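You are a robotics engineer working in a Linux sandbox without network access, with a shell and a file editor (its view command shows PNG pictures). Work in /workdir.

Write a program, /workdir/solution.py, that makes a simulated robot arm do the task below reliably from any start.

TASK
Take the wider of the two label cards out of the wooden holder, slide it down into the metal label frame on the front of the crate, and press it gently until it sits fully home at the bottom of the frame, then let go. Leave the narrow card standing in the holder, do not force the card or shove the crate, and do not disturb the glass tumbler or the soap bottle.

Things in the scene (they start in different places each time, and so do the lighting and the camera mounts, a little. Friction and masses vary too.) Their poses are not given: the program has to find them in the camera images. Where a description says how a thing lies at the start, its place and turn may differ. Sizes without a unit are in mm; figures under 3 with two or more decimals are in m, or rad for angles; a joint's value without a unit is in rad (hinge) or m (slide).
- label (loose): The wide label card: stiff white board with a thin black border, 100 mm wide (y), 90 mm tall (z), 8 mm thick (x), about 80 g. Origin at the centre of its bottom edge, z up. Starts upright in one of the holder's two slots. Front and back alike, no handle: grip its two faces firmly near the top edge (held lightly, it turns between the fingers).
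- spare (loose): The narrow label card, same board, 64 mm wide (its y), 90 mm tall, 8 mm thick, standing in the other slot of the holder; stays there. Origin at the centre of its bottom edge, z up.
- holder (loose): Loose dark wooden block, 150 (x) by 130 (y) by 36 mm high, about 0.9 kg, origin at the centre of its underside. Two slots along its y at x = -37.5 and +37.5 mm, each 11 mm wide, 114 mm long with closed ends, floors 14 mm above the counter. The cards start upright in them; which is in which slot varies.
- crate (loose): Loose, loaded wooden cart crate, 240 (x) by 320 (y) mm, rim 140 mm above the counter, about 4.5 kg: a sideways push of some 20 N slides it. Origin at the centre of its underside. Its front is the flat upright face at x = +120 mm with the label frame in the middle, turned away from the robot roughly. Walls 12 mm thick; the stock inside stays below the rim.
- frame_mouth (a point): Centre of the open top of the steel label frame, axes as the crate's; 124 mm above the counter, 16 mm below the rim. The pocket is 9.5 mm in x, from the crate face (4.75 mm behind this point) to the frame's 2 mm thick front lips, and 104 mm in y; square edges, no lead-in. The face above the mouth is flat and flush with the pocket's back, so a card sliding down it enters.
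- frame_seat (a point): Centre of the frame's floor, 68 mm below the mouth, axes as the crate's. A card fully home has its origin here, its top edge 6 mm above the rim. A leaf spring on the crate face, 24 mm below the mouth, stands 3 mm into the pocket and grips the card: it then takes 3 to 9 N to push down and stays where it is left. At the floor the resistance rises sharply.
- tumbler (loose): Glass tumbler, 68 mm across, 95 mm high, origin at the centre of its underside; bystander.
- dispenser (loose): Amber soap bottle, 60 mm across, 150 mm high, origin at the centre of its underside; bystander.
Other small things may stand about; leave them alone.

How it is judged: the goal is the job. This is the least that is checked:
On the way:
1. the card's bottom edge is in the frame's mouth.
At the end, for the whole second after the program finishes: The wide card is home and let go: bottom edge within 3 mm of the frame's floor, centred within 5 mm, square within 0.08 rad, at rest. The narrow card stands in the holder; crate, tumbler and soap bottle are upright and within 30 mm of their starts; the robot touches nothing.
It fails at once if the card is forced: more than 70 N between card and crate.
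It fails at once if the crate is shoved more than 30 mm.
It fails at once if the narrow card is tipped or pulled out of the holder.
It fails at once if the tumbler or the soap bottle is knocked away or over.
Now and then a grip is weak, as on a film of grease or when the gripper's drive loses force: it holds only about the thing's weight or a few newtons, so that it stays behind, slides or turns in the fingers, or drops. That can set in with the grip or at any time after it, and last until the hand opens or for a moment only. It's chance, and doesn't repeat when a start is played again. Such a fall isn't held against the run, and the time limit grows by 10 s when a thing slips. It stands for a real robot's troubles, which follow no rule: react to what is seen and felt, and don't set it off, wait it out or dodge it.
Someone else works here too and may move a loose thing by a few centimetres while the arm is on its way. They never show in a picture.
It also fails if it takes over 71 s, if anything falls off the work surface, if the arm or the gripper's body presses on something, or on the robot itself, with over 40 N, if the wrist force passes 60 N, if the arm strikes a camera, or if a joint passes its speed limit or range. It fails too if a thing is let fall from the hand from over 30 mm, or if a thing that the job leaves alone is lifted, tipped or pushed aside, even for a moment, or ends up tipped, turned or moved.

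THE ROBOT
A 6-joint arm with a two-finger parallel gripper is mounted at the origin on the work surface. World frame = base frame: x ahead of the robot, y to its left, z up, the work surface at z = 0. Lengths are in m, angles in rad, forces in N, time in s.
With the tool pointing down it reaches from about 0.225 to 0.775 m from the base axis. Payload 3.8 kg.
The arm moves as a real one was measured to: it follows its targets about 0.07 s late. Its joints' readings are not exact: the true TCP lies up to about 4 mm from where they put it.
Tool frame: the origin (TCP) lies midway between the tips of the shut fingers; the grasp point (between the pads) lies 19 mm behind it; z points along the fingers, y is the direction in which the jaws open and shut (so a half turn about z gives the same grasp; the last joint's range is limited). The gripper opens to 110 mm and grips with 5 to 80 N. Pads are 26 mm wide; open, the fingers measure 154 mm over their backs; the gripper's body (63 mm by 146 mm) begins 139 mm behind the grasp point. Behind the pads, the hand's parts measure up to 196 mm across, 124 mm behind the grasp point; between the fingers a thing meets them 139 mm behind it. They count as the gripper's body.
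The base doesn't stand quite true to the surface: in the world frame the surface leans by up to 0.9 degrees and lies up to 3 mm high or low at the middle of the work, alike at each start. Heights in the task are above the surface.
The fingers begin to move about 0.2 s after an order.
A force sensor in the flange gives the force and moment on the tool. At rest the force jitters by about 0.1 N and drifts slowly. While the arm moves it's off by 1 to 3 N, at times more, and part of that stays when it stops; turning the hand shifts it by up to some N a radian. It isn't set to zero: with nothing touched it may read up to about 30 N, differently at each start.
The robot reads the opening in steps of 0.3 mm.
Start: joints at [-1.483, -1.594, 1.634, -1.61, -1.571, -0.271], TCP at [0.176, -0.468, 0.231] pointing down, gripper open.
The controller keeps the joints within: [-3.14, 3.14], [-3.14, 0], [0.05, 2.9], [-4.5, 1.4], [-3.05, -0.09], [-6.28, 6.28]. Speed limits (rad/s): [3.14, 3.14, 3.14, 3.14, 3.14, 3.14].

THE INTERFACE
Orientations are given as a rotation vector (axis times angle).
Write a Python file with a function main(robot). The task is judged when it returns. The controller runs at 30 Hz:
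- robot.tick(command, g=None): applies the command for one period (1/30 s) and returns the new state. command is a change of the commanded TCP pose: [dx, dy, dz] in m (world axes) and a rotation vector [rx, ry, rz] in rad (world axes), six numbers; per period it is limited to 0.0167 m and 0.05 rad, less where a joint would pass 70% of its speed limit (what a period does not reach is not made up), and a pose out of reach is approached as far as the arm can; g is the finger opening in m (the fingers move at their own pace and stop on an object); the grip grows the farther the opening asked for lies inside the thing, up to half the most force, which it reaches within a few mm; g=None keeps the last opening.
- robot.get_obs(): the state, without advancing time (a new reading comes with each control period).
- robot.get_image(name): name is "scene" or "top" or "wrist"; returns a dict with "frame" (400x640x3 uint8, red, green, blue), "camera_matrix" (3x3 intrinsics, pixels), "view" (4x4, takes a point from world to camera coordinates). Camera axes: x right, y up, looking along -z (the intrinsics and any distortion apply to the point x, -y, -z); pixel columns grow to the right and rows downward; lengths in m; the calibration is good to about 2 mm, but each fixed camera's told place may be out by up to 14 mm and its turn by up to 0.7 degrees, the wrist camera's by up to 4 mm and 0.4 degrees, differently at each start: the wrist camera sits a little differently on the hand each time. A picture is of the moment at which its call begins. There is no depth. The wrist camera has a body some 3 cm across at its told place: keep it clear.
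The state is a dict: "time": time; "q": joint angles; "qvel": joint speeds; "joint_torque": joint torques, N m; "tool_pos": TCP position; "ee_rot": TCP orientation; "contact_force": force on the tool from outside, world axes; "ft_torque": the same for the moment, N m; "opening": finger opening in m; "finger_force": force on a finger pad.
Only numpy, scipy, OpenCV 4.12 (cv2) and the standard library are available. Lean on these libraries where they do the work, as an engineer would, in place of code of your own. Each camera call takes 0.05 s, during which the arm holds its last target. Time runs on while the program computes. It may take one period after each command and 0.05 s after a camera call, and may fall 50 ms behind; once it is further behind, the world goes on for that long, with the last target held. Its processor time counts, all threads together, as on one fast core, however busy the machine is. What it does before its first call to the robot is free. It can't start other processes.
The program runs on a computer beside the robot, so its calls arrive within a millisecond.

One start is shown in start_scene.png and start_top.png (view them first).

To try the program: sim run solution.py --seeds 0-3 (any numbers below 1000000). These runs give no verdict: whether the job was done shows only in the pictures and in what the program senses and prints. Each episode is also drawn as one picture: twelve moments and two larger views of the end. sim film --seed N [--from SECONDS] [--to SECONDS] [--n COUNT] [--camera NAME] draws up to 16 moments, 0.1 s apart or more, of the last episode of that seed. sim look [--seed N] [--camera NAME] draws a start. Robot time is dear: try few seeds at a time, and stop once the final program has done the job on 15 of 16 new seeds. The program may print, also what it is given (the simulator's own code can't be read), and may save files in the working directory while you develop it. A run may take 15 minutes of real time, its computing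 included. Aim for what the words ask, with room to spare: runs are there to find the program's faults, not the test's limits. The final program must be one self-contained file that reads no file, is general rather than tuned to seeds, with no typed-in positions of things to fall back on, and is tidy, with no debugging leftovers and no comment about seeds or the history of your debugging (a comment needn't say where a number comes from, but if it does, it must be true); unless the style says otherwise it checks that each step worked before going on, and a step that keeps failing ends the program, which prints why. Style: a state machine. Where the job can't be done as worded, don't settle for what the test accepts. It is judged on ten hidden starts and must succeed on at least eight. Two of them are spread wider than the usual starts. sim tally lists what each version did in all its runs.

View /workdir/start_scene.png

View /workdir/start_top.png

```bash
cd /workdir; ls -la; sim --help; sim run --help; sim look --help; sim film --help; nproc; python3 -c "import numpy, scipy, cv2; print(numpy.__version__, scipy.__version__, cv2.__version__)"; python3 -c "import matplotlib"
```

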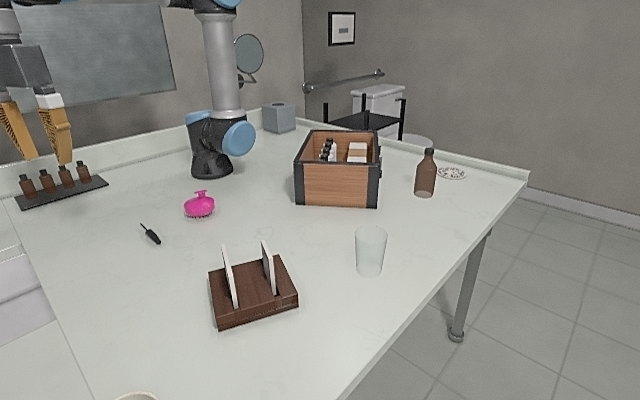

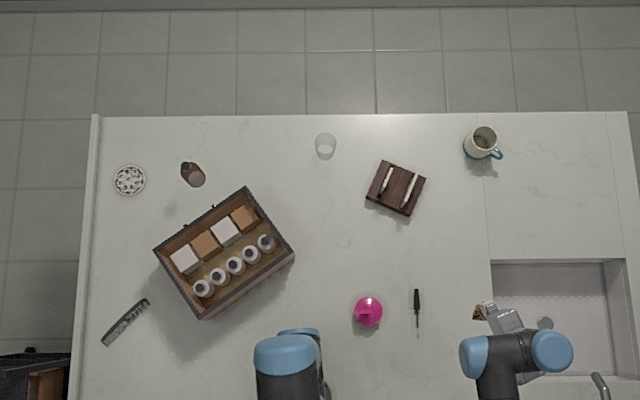

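```text
total 656
drwxr-xr-x  3 agent agent   4096 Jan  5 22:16 .
drwxr-xr-x 23 root  root    4096 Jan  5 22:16 ..
drwxr-xr-x  2 agent agent   4096 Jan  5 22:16 pics
-rw-r--r--  1 agent agent 337001 Jan  1  1970 start_scene.png
-rw-r--r--  1 agent agent 316428 Jan  1  1970 start_top.png
usage: sim [-h] {run,look,film,tally} ...

positional arguments:
  {run,look,film,tally}

options:
  -h, --help            show this help message and exit
usage: sim run [-h] [--seeds SEEDS] [--film] program

positional arguments:
  program

options:
  -h, --help     show this help message and exit
  --seeds SEEDS
  --film
usage: sim look [-h] [--seed SEED] [--camera CAMERA]

options:
  -h, --help       show this help message and exit
  --seed SEED
  --camera CAMERA
usage: sim film [-h] [--seed SEED] [--from START] [--to STOP] [--n N]
                [--camera CAMERA]

options:
  -h, --help       show this help message and exit
  --seed SEED
  --from START
  --to STOP
  --n N
  --camera CAMERA
4
2.3.5 1.16.1 4.12.0
Traceback (most recent call last):
  File "<string>", line 1, in <module>
    import matplotlib
ModuleNotFoundError: No module named 'matplotlib'
```

```bash
cd /workdir; for s in 0 1 2 3 4 5 6 7; do sim look --seed $s --camera top; done; sim look --seed 1 --camera wrist; sim look --seed 1;  ls pics; sim tally
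```

```text
picture: /workdir/pics/look_1.png
picture: /workdir/pics/look_2.png
picture: /workdir/pics/look_3.png
picture: /workdir/pics/look_4.png
picture: /workdir/pics/look_5.png
picture: /workdir/pics/look_6.png
picture: /workdir/pics/look_7.png
picture: /workdir/pics/look_8.png
picture: /workdir/pics/look_9.png
picture: /workdir/pics/look_10.png
look_1.png
look_10.png
look_2.png
look_3.png
look_4.png
look_5.png
look_6.png
look_7.png
look_8.png
look_9.png
no runs yet
```

```bash
cd /workdir; python3 -c "
import cv2,numpy as np
im=[cv2.imread(f'pics/look_{i}.png') for i in range(1,11)]
print([i.shape for i in im])
im=[cv2.resize(i,(640,400)) for i in im]
cv2.imwrite('m.png',np.vstack([np.hstack(im[i:i+3]) for i in (0,3,6)]))
"
```

View /workdir/m.png

```text
[(400, 640, 3), (400, 640, 3), (400, 640, 3), (400, 640, 3), (400, 640, 3), (400, 640, 3), (400, 640, 3), (400, 640, 3), (400, 640, 3), (400, 640, 3)]
```

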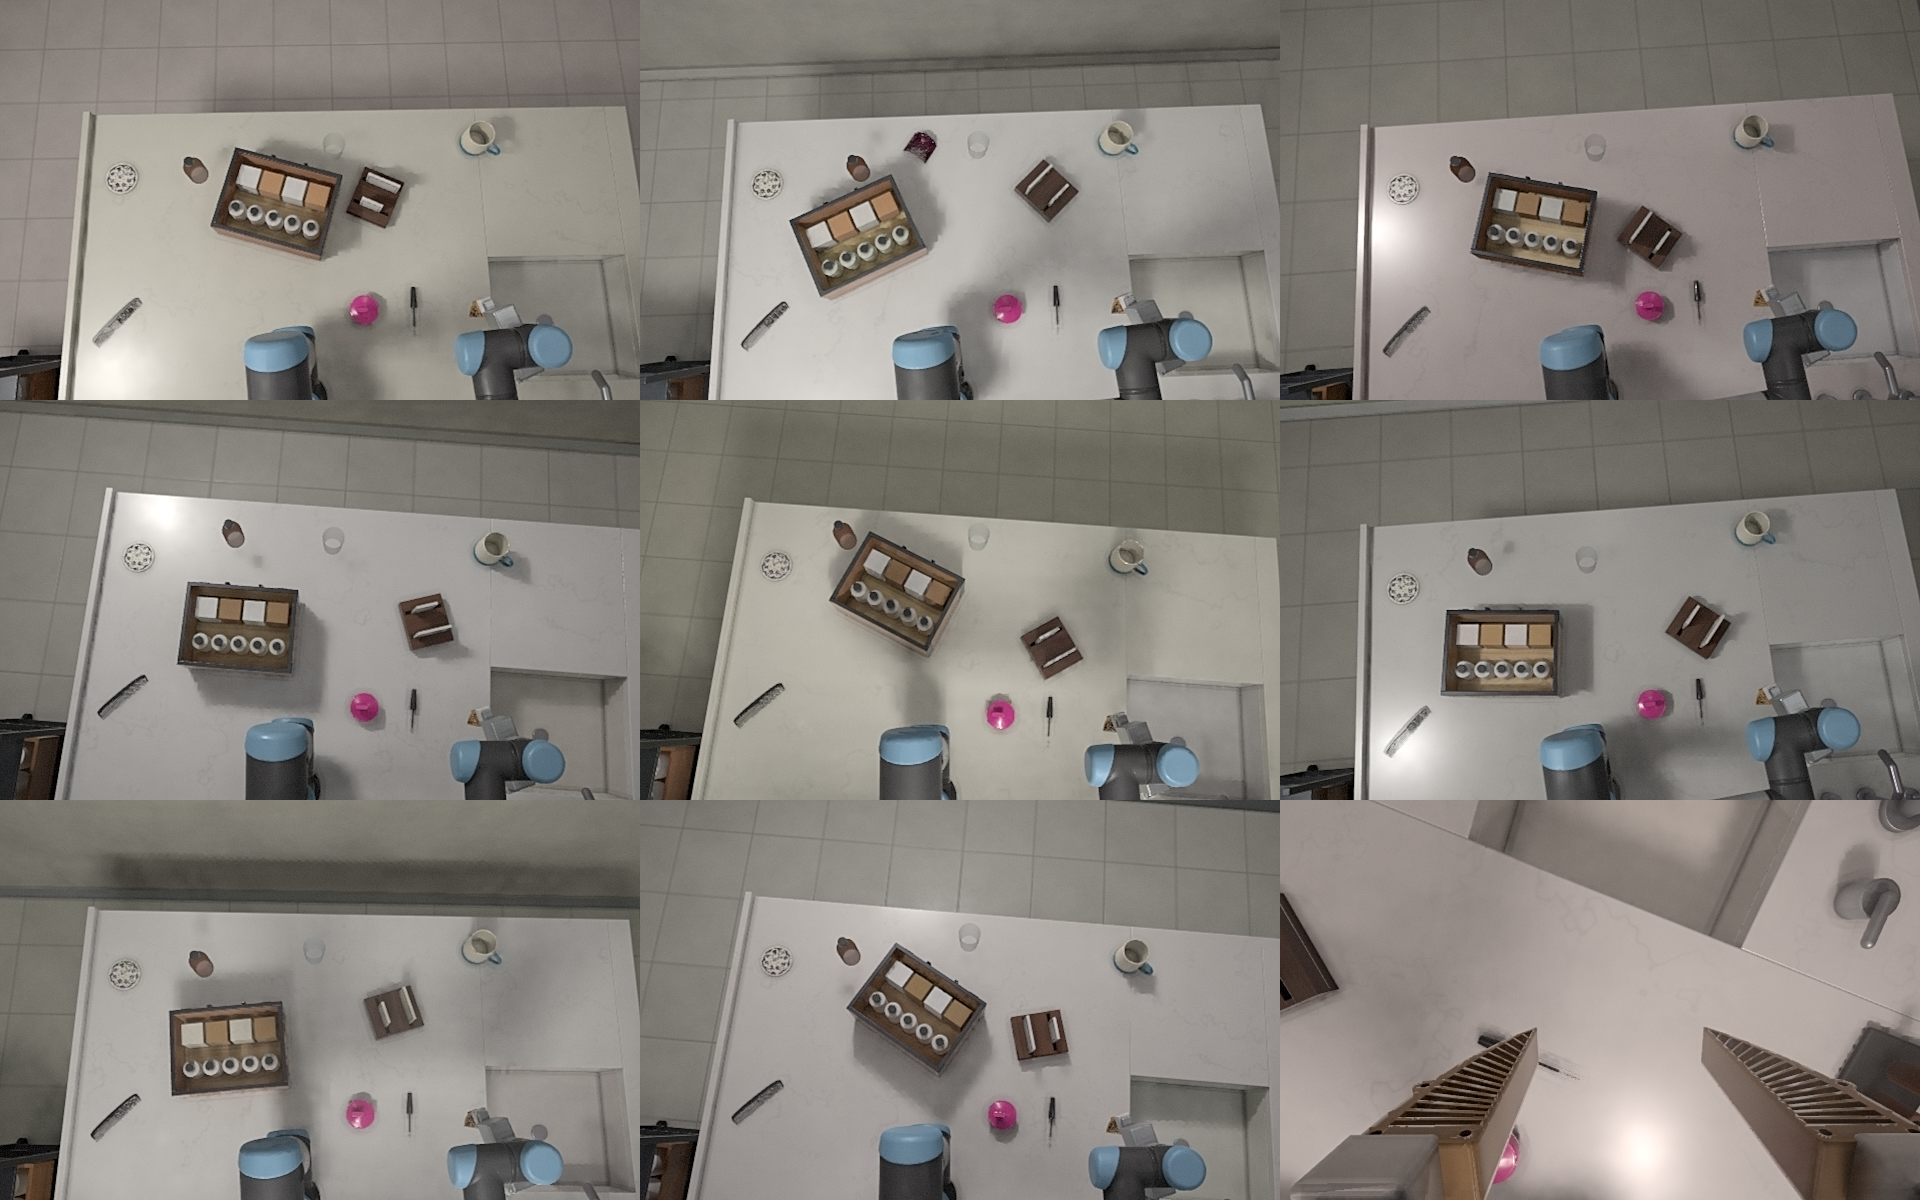

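```bash
cd /workdir; mkdir -p data; cat > p0.py <<'E'
import numpy as np, pickle, time
def main(robot):
    o=robot.get_obs(); 
    d={n:robot.get_image(n) for n in ('top','scene','wrist')}
    np.set_printoptions(precision=4,suppress=True)
    print(o)
    for n in d: print(n,{k:v for k,v in d[n].items() if k!='frame'})
    pickle.dump((o,d),open('data/start_%d.pkl'%int(time.time()*1000),'wb'))
E
sim run p0.py --seeds 0-1; ls data
```

```text
seed 0: ran (1.45 s)
  peaks (forces smoothed over 0.04 s; joint_speed as a share of its limit): {'wrist_N': 0.02, 'joint_speed': 0.0}
  printed:
    {'time': 0.0, 'q': array([-1.4833, -1.5943,  1.6338, -1.6103, -1.5708, -0.2713]), 'qvel': array([ 0.0015, -0.0013, -0.0031, -0.0019, -0.0028,  0.0003]), 'joint_torque': array([  0.2164, -23.1652, -24.5648,  -2.8573,   0.0341,   0.0143]), 'tool_pos': array([ 0.1756, -0.4682,  0.2311]), 'ee_rot': array([-1.7894, -2.5822,  0.    ]), 'contact_force': array([  3.501 ,   6.5755, -11.0041]), 'ft_torque': array([ 0.2343, -0.2235, -0.0584]), 'finger_force': 0.0, 'opening': 0.11054399999999999}
    top {'camera_matrix': array([[517.9852,   0.    , 314.9647],
           [  0.    , 517.9852, 201.2078],
           [  0.    ,   0.    ,   1.    ]]), 'view': array([[-0.0261, -0.9997, -0.0033, -0.0354],
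           [ 0.9778, -0.0262,  0.2081, -0.5761],
           [-0.2081,  0.0022,  0.9781, -1.4891],
           [ 0.    ,  0.    ,  0.    ,  1.    ]])}
    scene {'camera_matrix': array([[332.4375,   0.    , 317.6129],
           [  0.    , 332.4375, 193.1252],
           [  0.    ,   0.    ,   1.    ]]), 'view': array([[ 0.7186,  0.6955, -0.0027, -0.3704],
           [-0.3331,  0.3476,  0.8765,  0.1079],
           [ 0.6105, -0.6289,  0.4814, -1.2373],
           [ 0.    ,  0.    ,  0.    ,  1.    ]])}
    wrist {'camera_matrix': array([[348.1165,   0.    , 314.7429],
           [  0.    , 348.1165, 205.6477],
           [  0.    ,   0.    ,   1.    ]]), 'view': array([[-0.936 , -0.352 ,  0.0001,  0.0188],
           [ 0.3416, -0.9083, -0.2415, -0.4551],
           [ 0.0852, -0.226 ,  0.9704, -0.5788],
           [ 0.    ,  0.    ,  0.    ,  1.    ]])}
seed 1: ran (1.45 s)
  peaks (forces smoothed over 0.04 s; joint_speed as a share of its limit): {'wrist_N': 0.02, 'joint_speed': 0.0}
  printed:
    {'time': 0.0, 'q': array([-1.4833, -1.5943,  1.6338, -1.6103, -1.5708, -0.2713]), 'qvel': array([-0.001 ,  0.0005, -0.0026, -0.0006,  0.0042,  0.0035]), 'joint_torque': array([  0.2241, -23.2118, -24.5472,  -2.852 ,   0.0734,   0.0332]), 'tool_pos': array([ 0.1756, -0.4682,  0.2311]), 'ee_rot': array([-1.7894, -2.5822,  0.    ]), 'contact_force': array([ 0.9368, -6.378 , -2.8405]), 'ft_torque': array([-0.0738, -0.0043, -0.0052]), 'finger_force': 0.0, 'opening': 0.11054399999999999}
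    top {'camera_matrix': array([[517.9852,   0.    , 314.9647],
           [  0.    , 517.9852, 201.2078],
           [  0.    ,   0.    ,   1.    ]]), 'view': array([[-0.0344, -0.9993, -0.0154, -0.0014],
           [ 0.9761, -0.0369,  0.214 , -0.5616],
           [-0.2144, -0.0077,  0.9767, -1.5061],
           [ 0.    ,  0.    ,  0.    ,  1.    ]])}
    scene {'camera_matrix': array([[332.4375,   0.    , 317.6129],
           [  0.    , 332.4375, 193.1252],
           [  0.    ,   0.    ,   1.    ]]), 'view': array([[ 0.7307,  0.6827,  0.0054, -0.3854],
           [-0.3052,  0.3196,  0.897 ,  0.1017],
           [ 0.6107, -0.6571,  0.4419, -1.2292],
           [ 0.    ,  0.    ,  0.    ,  1.    ]])}
    wrist {'camera_matrix': array([[348.1165,   0.    , 314.7429],
           [  0.    , 348.1165, 205.6477],
           [  0.    ,   0.    ,   1.    ]]), 'view': array([[-0.936 , -0.352 ,  0.0001,  0.0189],
           [ 0.3416, -0.9083, -0.2415, -0.4551],
           [ 0.0852, -0.226 ,  0.9704, -0.5788],
           [ 0.    ,  0.    ,  0.    ,  1.    ]])}
2 run
start_1799187435513.pkl
start_1799187435793.pkl
```

```bash
cd /workdir; cat > a0.py <<'E'
import pickle,glob,numpy as np,cv2
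from scipy.spatial.transform import Rotation as R
np.set_printoptions(precision=4,suppress=True)
for f in sorted(glob.glob('data/start_*')):
    o,d=pickle.load(open(f,'rb'))
    T=np.eye(4);T[:3,:3]=R.from_rotvec(o['ee_rot']).as_matrix();T[:3,3]=o['tool_pos']
    print(T)
    print(np.linalg.inv(T)@np.linalg.inv(d['wrist']['view']))
    for n in d: print(n,np.linalg.inv(d[n]['view'])[:3,3])
    c=d['top']
    def rect(z):
        xs,ys=np.meshgrid(np.arange(.9,.1,-.001),np.arange(.6,-.5,-.001),indexing='ij')
        P=np.stack([xs,ys,0*xs+z,0*xs+1],-1)@c['view'].T
        K=c['camera_matrix']
        return cv2.remap(c['frame'][...,::-1],(K[0,0]*P[...,0]/-P[...,2]+K[0,2]).astype('f4'),(K[0,0]*P[...,1]/P[...,2]+K[1,2]).astype('f4'),cv2.INTER_CUBIC)
cv2.imwrite('m.png',np.hstack([rect(.14)[:,:700],rect(.036)[:,600:]]))
E
python3 a0.py
```

View /workdir/m.png

```text
[[-0.3512  0.9363 -0.      0.1756]
 [ 0.9363  0.3512 -0.     -0.4682]
 [-0.     -0.     -1.      0.2311]
 [ 0.      0.      0.      1.    ]]
[[-0.0009 -0.9704 -0.2415 -0.0814]
 [-1.      0.0009  0.0004  0.0194]
 [-0.0001  0.2415 -0.9704 -0.2206]
 [ 0.      0.      0.      1.    ]]
top [ 0.2525 -0.0473  1.5762]
scene [ 1.0575 -0.5581  0.5001]
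wrist [ 0.2224 -0.5376  0.4517]
[[-0.3511  0.9363 -0.      0.1756]
 [ 0.9363  0.3511 -0.     -0.4682]
 [-0.     -0.     -1.      0.2311]
 [ 0.      0.      0.      1.    ]]
[[-0.0009 -0.9704 -0.2415 -0.0814]
 [-1.      0.0009  0.0004  0.0194]
 [-0.0001  0.2415 -0.9704 -0.2206]
 [ 0.      0.      0.      1.    ]]
top [ 0.2252 -0.0337  1.5912]
scene [ 1.0633 -0.5771  0.454 ]
wrist [ 0.2224 -0.5376  0.4517]
```

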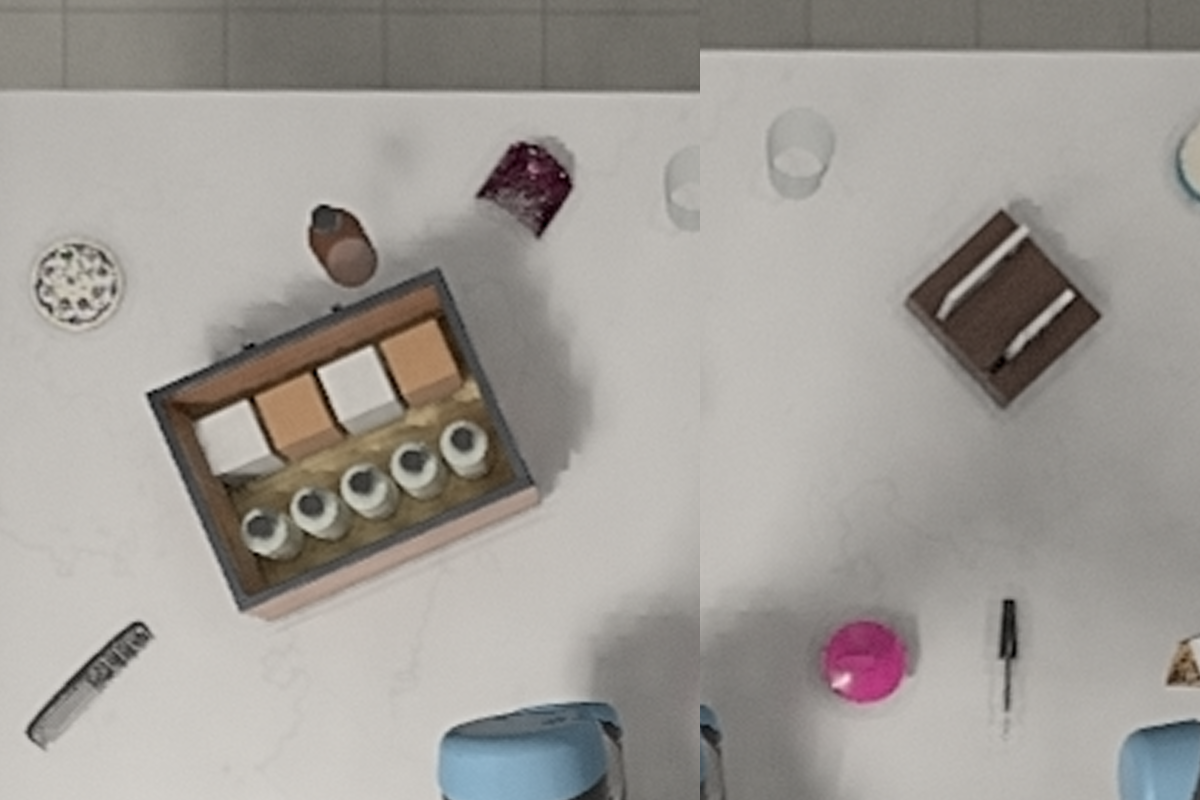

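```bash
cd /workdir; cat > p1.py <<'E'
import numpy as np, pickle, time
from scipy.spatial.transform import Rotation as R
def down(yaw):
    c,s=np.cos(yaw),np.sin(yaw)
    return R.from_matrix(np.array([[-s,c,0],[c,s,0],[0,0,-1]]).T)
def main(robot):
    o=robot.get_obs(); st={'p':o['tool_pos'].copy(),'r':R.from_rotvec(o['ee_rot'])}
    log=[];pics=[]
    def move(p,yaw,g=None):
        p=np.array(p);r=down(yaw);dp=p-st['p'];dr=(r*st['r'].inv()).as_rotvec()
        n=int(max(np.linalg.norm(dp)/.007,np.linalg.norm(dr)/.025,10))
        t=np.linspace(0,1,n+1);s=np.diff(t*t*(3-2*t))
        for k in s: log.append(robot.tick(np.r_[dp*k,dr*k],g))
        for k in range(9): log.append(robot.tick(np.zeros(6),g))
        st['p']=p;st['r']=r
        print(log[-1]['time'],log[-1]['tool_pos']-p,log[-1]['contact_force'],log[-1]['opening'],log[-1]['finger_force'])
        pics.append((robot.get_obs(),{n:robot.get_image(n) for n in ('wrist','scene')}))
    a=np.pi/4;b=.407
    move([.597,-.303,.22],a,.04)
    move([.62,-.28,.13],a,.04)
    move([.62,-.28,.26],a,.008)
    move([.60,.32,.28],b,.04)
    move([.573,.309,.20],b,.0)
    move([.573,.309,.17],b,.0)
    move([.64,.34,.22],b,.11)
    move([.573,.309,.22],b+np.pi/2,.11)
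    pickle.dump((pics,log),open('data/p1.pkl','wb'))
E
sim run p1.py --seeds 1; python3 -c "
import pickle,cv2,numpy as np
p,l=pickle.load(open('data/p1.pkl','rb'))
im=[d['wrist']['frame'][...,::-1] for o,d in p]+[p[5][1]['scene']['frame'][...,::-1]]
cv2.imwrite('m.png',np.vstack([np.hstack(im[i:i+3]) for i in (0,3,6)]))
"
```

View /workdir/m.png

```text
seed 1: ran (13.7 s)
  peaks (forces smoothed over 0.04 s; joint_speed as a share of its limit): {'wrist_N': 3.25, 'joint_speed': 0.48}
  printed:
    2.4333 [ 3.44206029e-06  6.32065538e-06 -1.48597239e-05] [ 1.92347086 -4.75034844 -3.11528923] 0.039984 0.0
    3.2667 [ 1.00370975e-06  1.78797441e-05 -3.39578159e-05] [ 2.41773574 -4.53317035 -2.74741648] 0.039984 0.0
    4.2667 [ 9.53568805e-07 -1.78654643e-06  1.27341359e-05] [ 2.31703668 -4.65609172 -3.21470906] 0.008064 0.0
    7.5 [-3.30922001e-06  5.83007593e-06 -4.51163641e-06] [ 1.02716839 -6.28960153 -2.74270816] 0.039984 0.0
    8.3 [-1.08575353e-05  3.35332005e-07  2.90372044e-06] [ 1.2307545  -5.91715533 -2.464398  ] 0.000336 0.0
    9.0333 [-1.13332212e-06  3.20812588e-06 -7.50740375e-06] [ 1.26472253 -6.22604661 -2.66450693] 0.000336 0.0
    9.8333 [ 1.64520030e-05  5.72167533e-06 -5.73781535e-05] [ 1.08570659 -6.12408218 -2.71848554] 0.109872 0.0
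    12.3 [-3.48414608e-06  2.51362932e-06  2.49407321e-07] [ 2.06222359  0.7356993  -2.64965789] 0.109872 0.0
seed 1 drawn, picture: /workdir/pics/film_3_1.png
1 run
```

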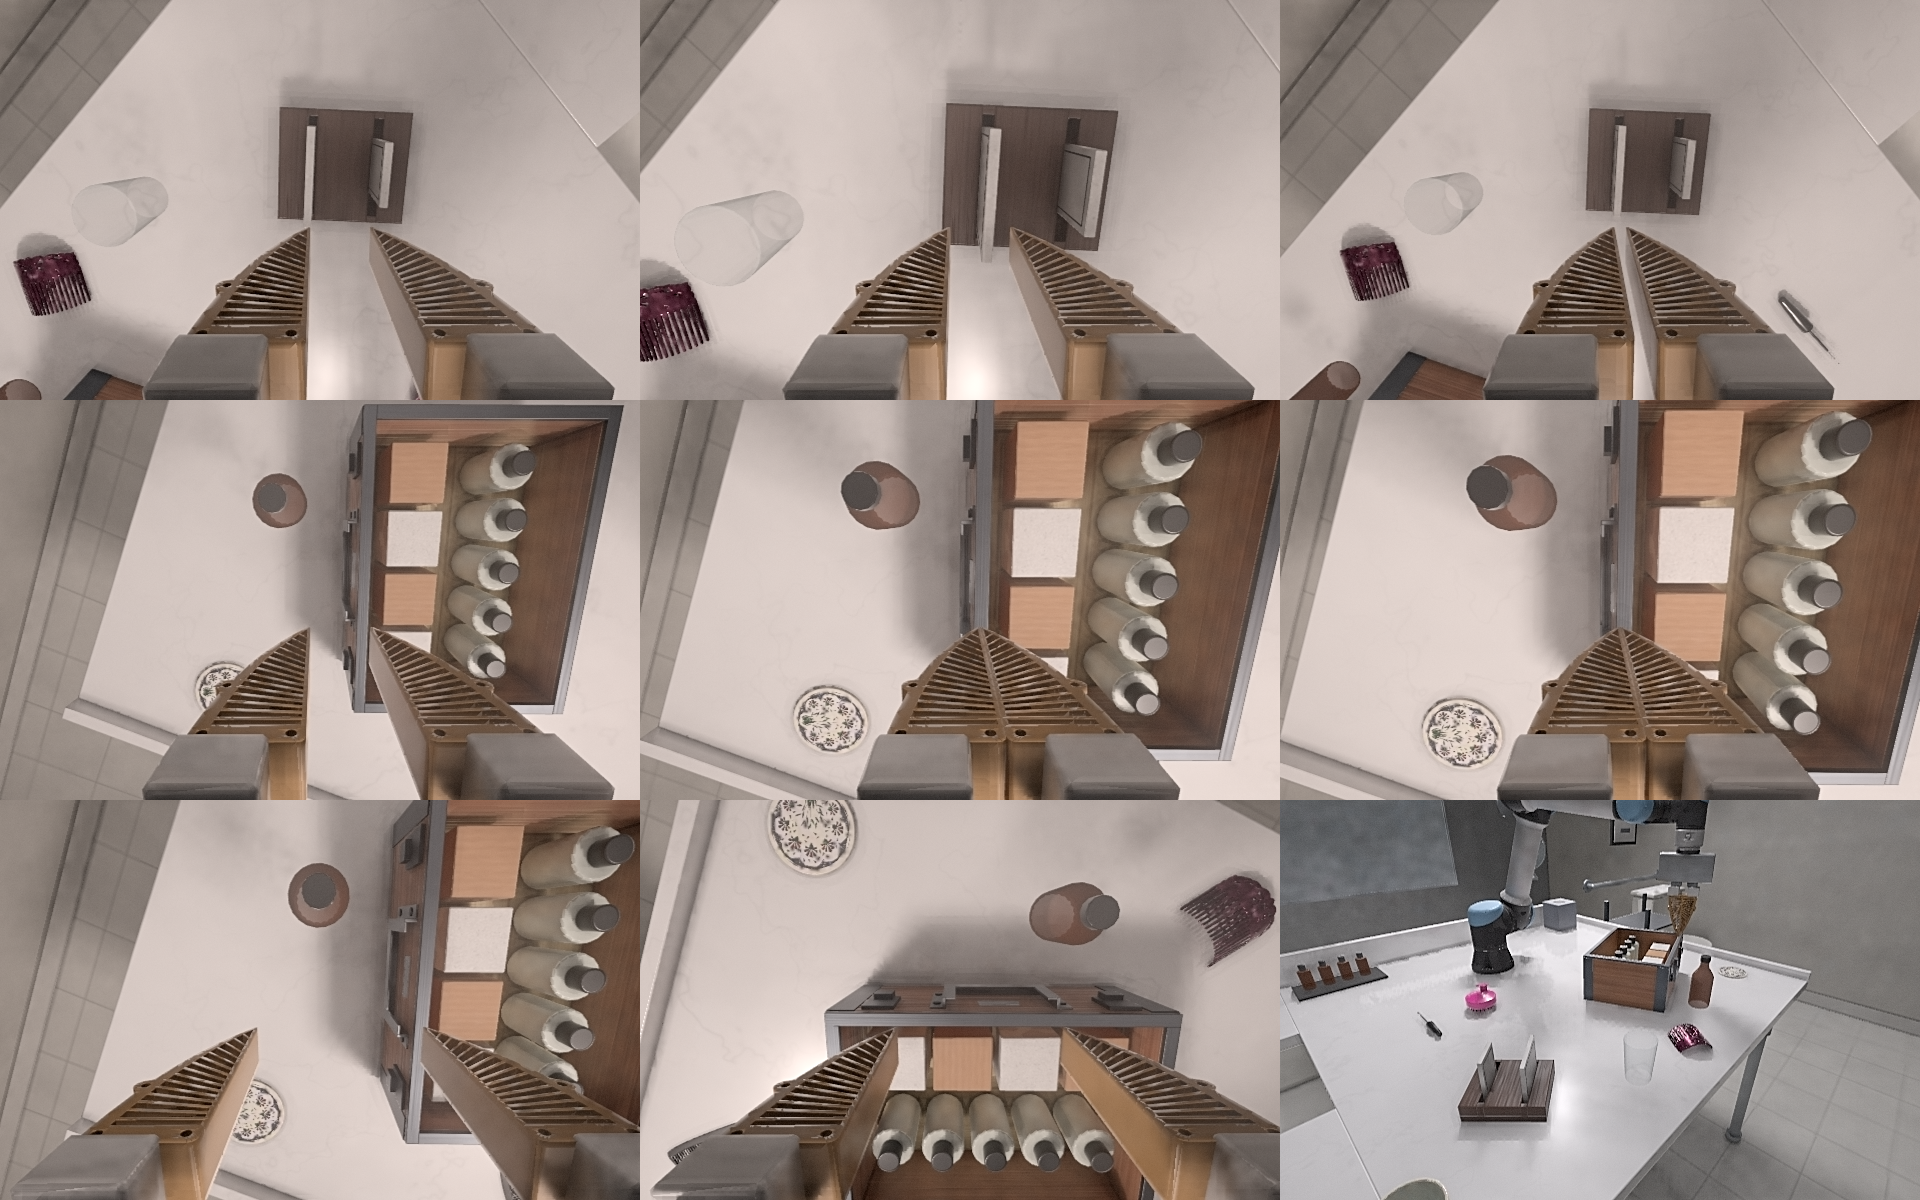

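```bash
cd /workdir; python3 -c "
import pickle,cv2,numpy as np
p,l=pickle.load(open('data/p1.pkl','rb'))
im=[d['wrist']['frame'][...,::-1] for o,d in p]
z=lambda i,x,y,w,h,s:cv2.resize(im[i][y:y+h,x:x+w],None,fx=s,fy=s,interpolation=cv2.INTER_CUBIC)
a=np.hstack([z(1,280,85,220,200,4),z(7,170,150,240,200,4)])
b=np.hstack([z(3,320,0,320,400,2),z(6,350,0,200,400,2),z(5,280,80,160,160,5)])
cv2.imwrite('m.png',np.vstack([a,b]))
"
```

View /workdir/m.png

View /workdir/pics/film_3_1.png

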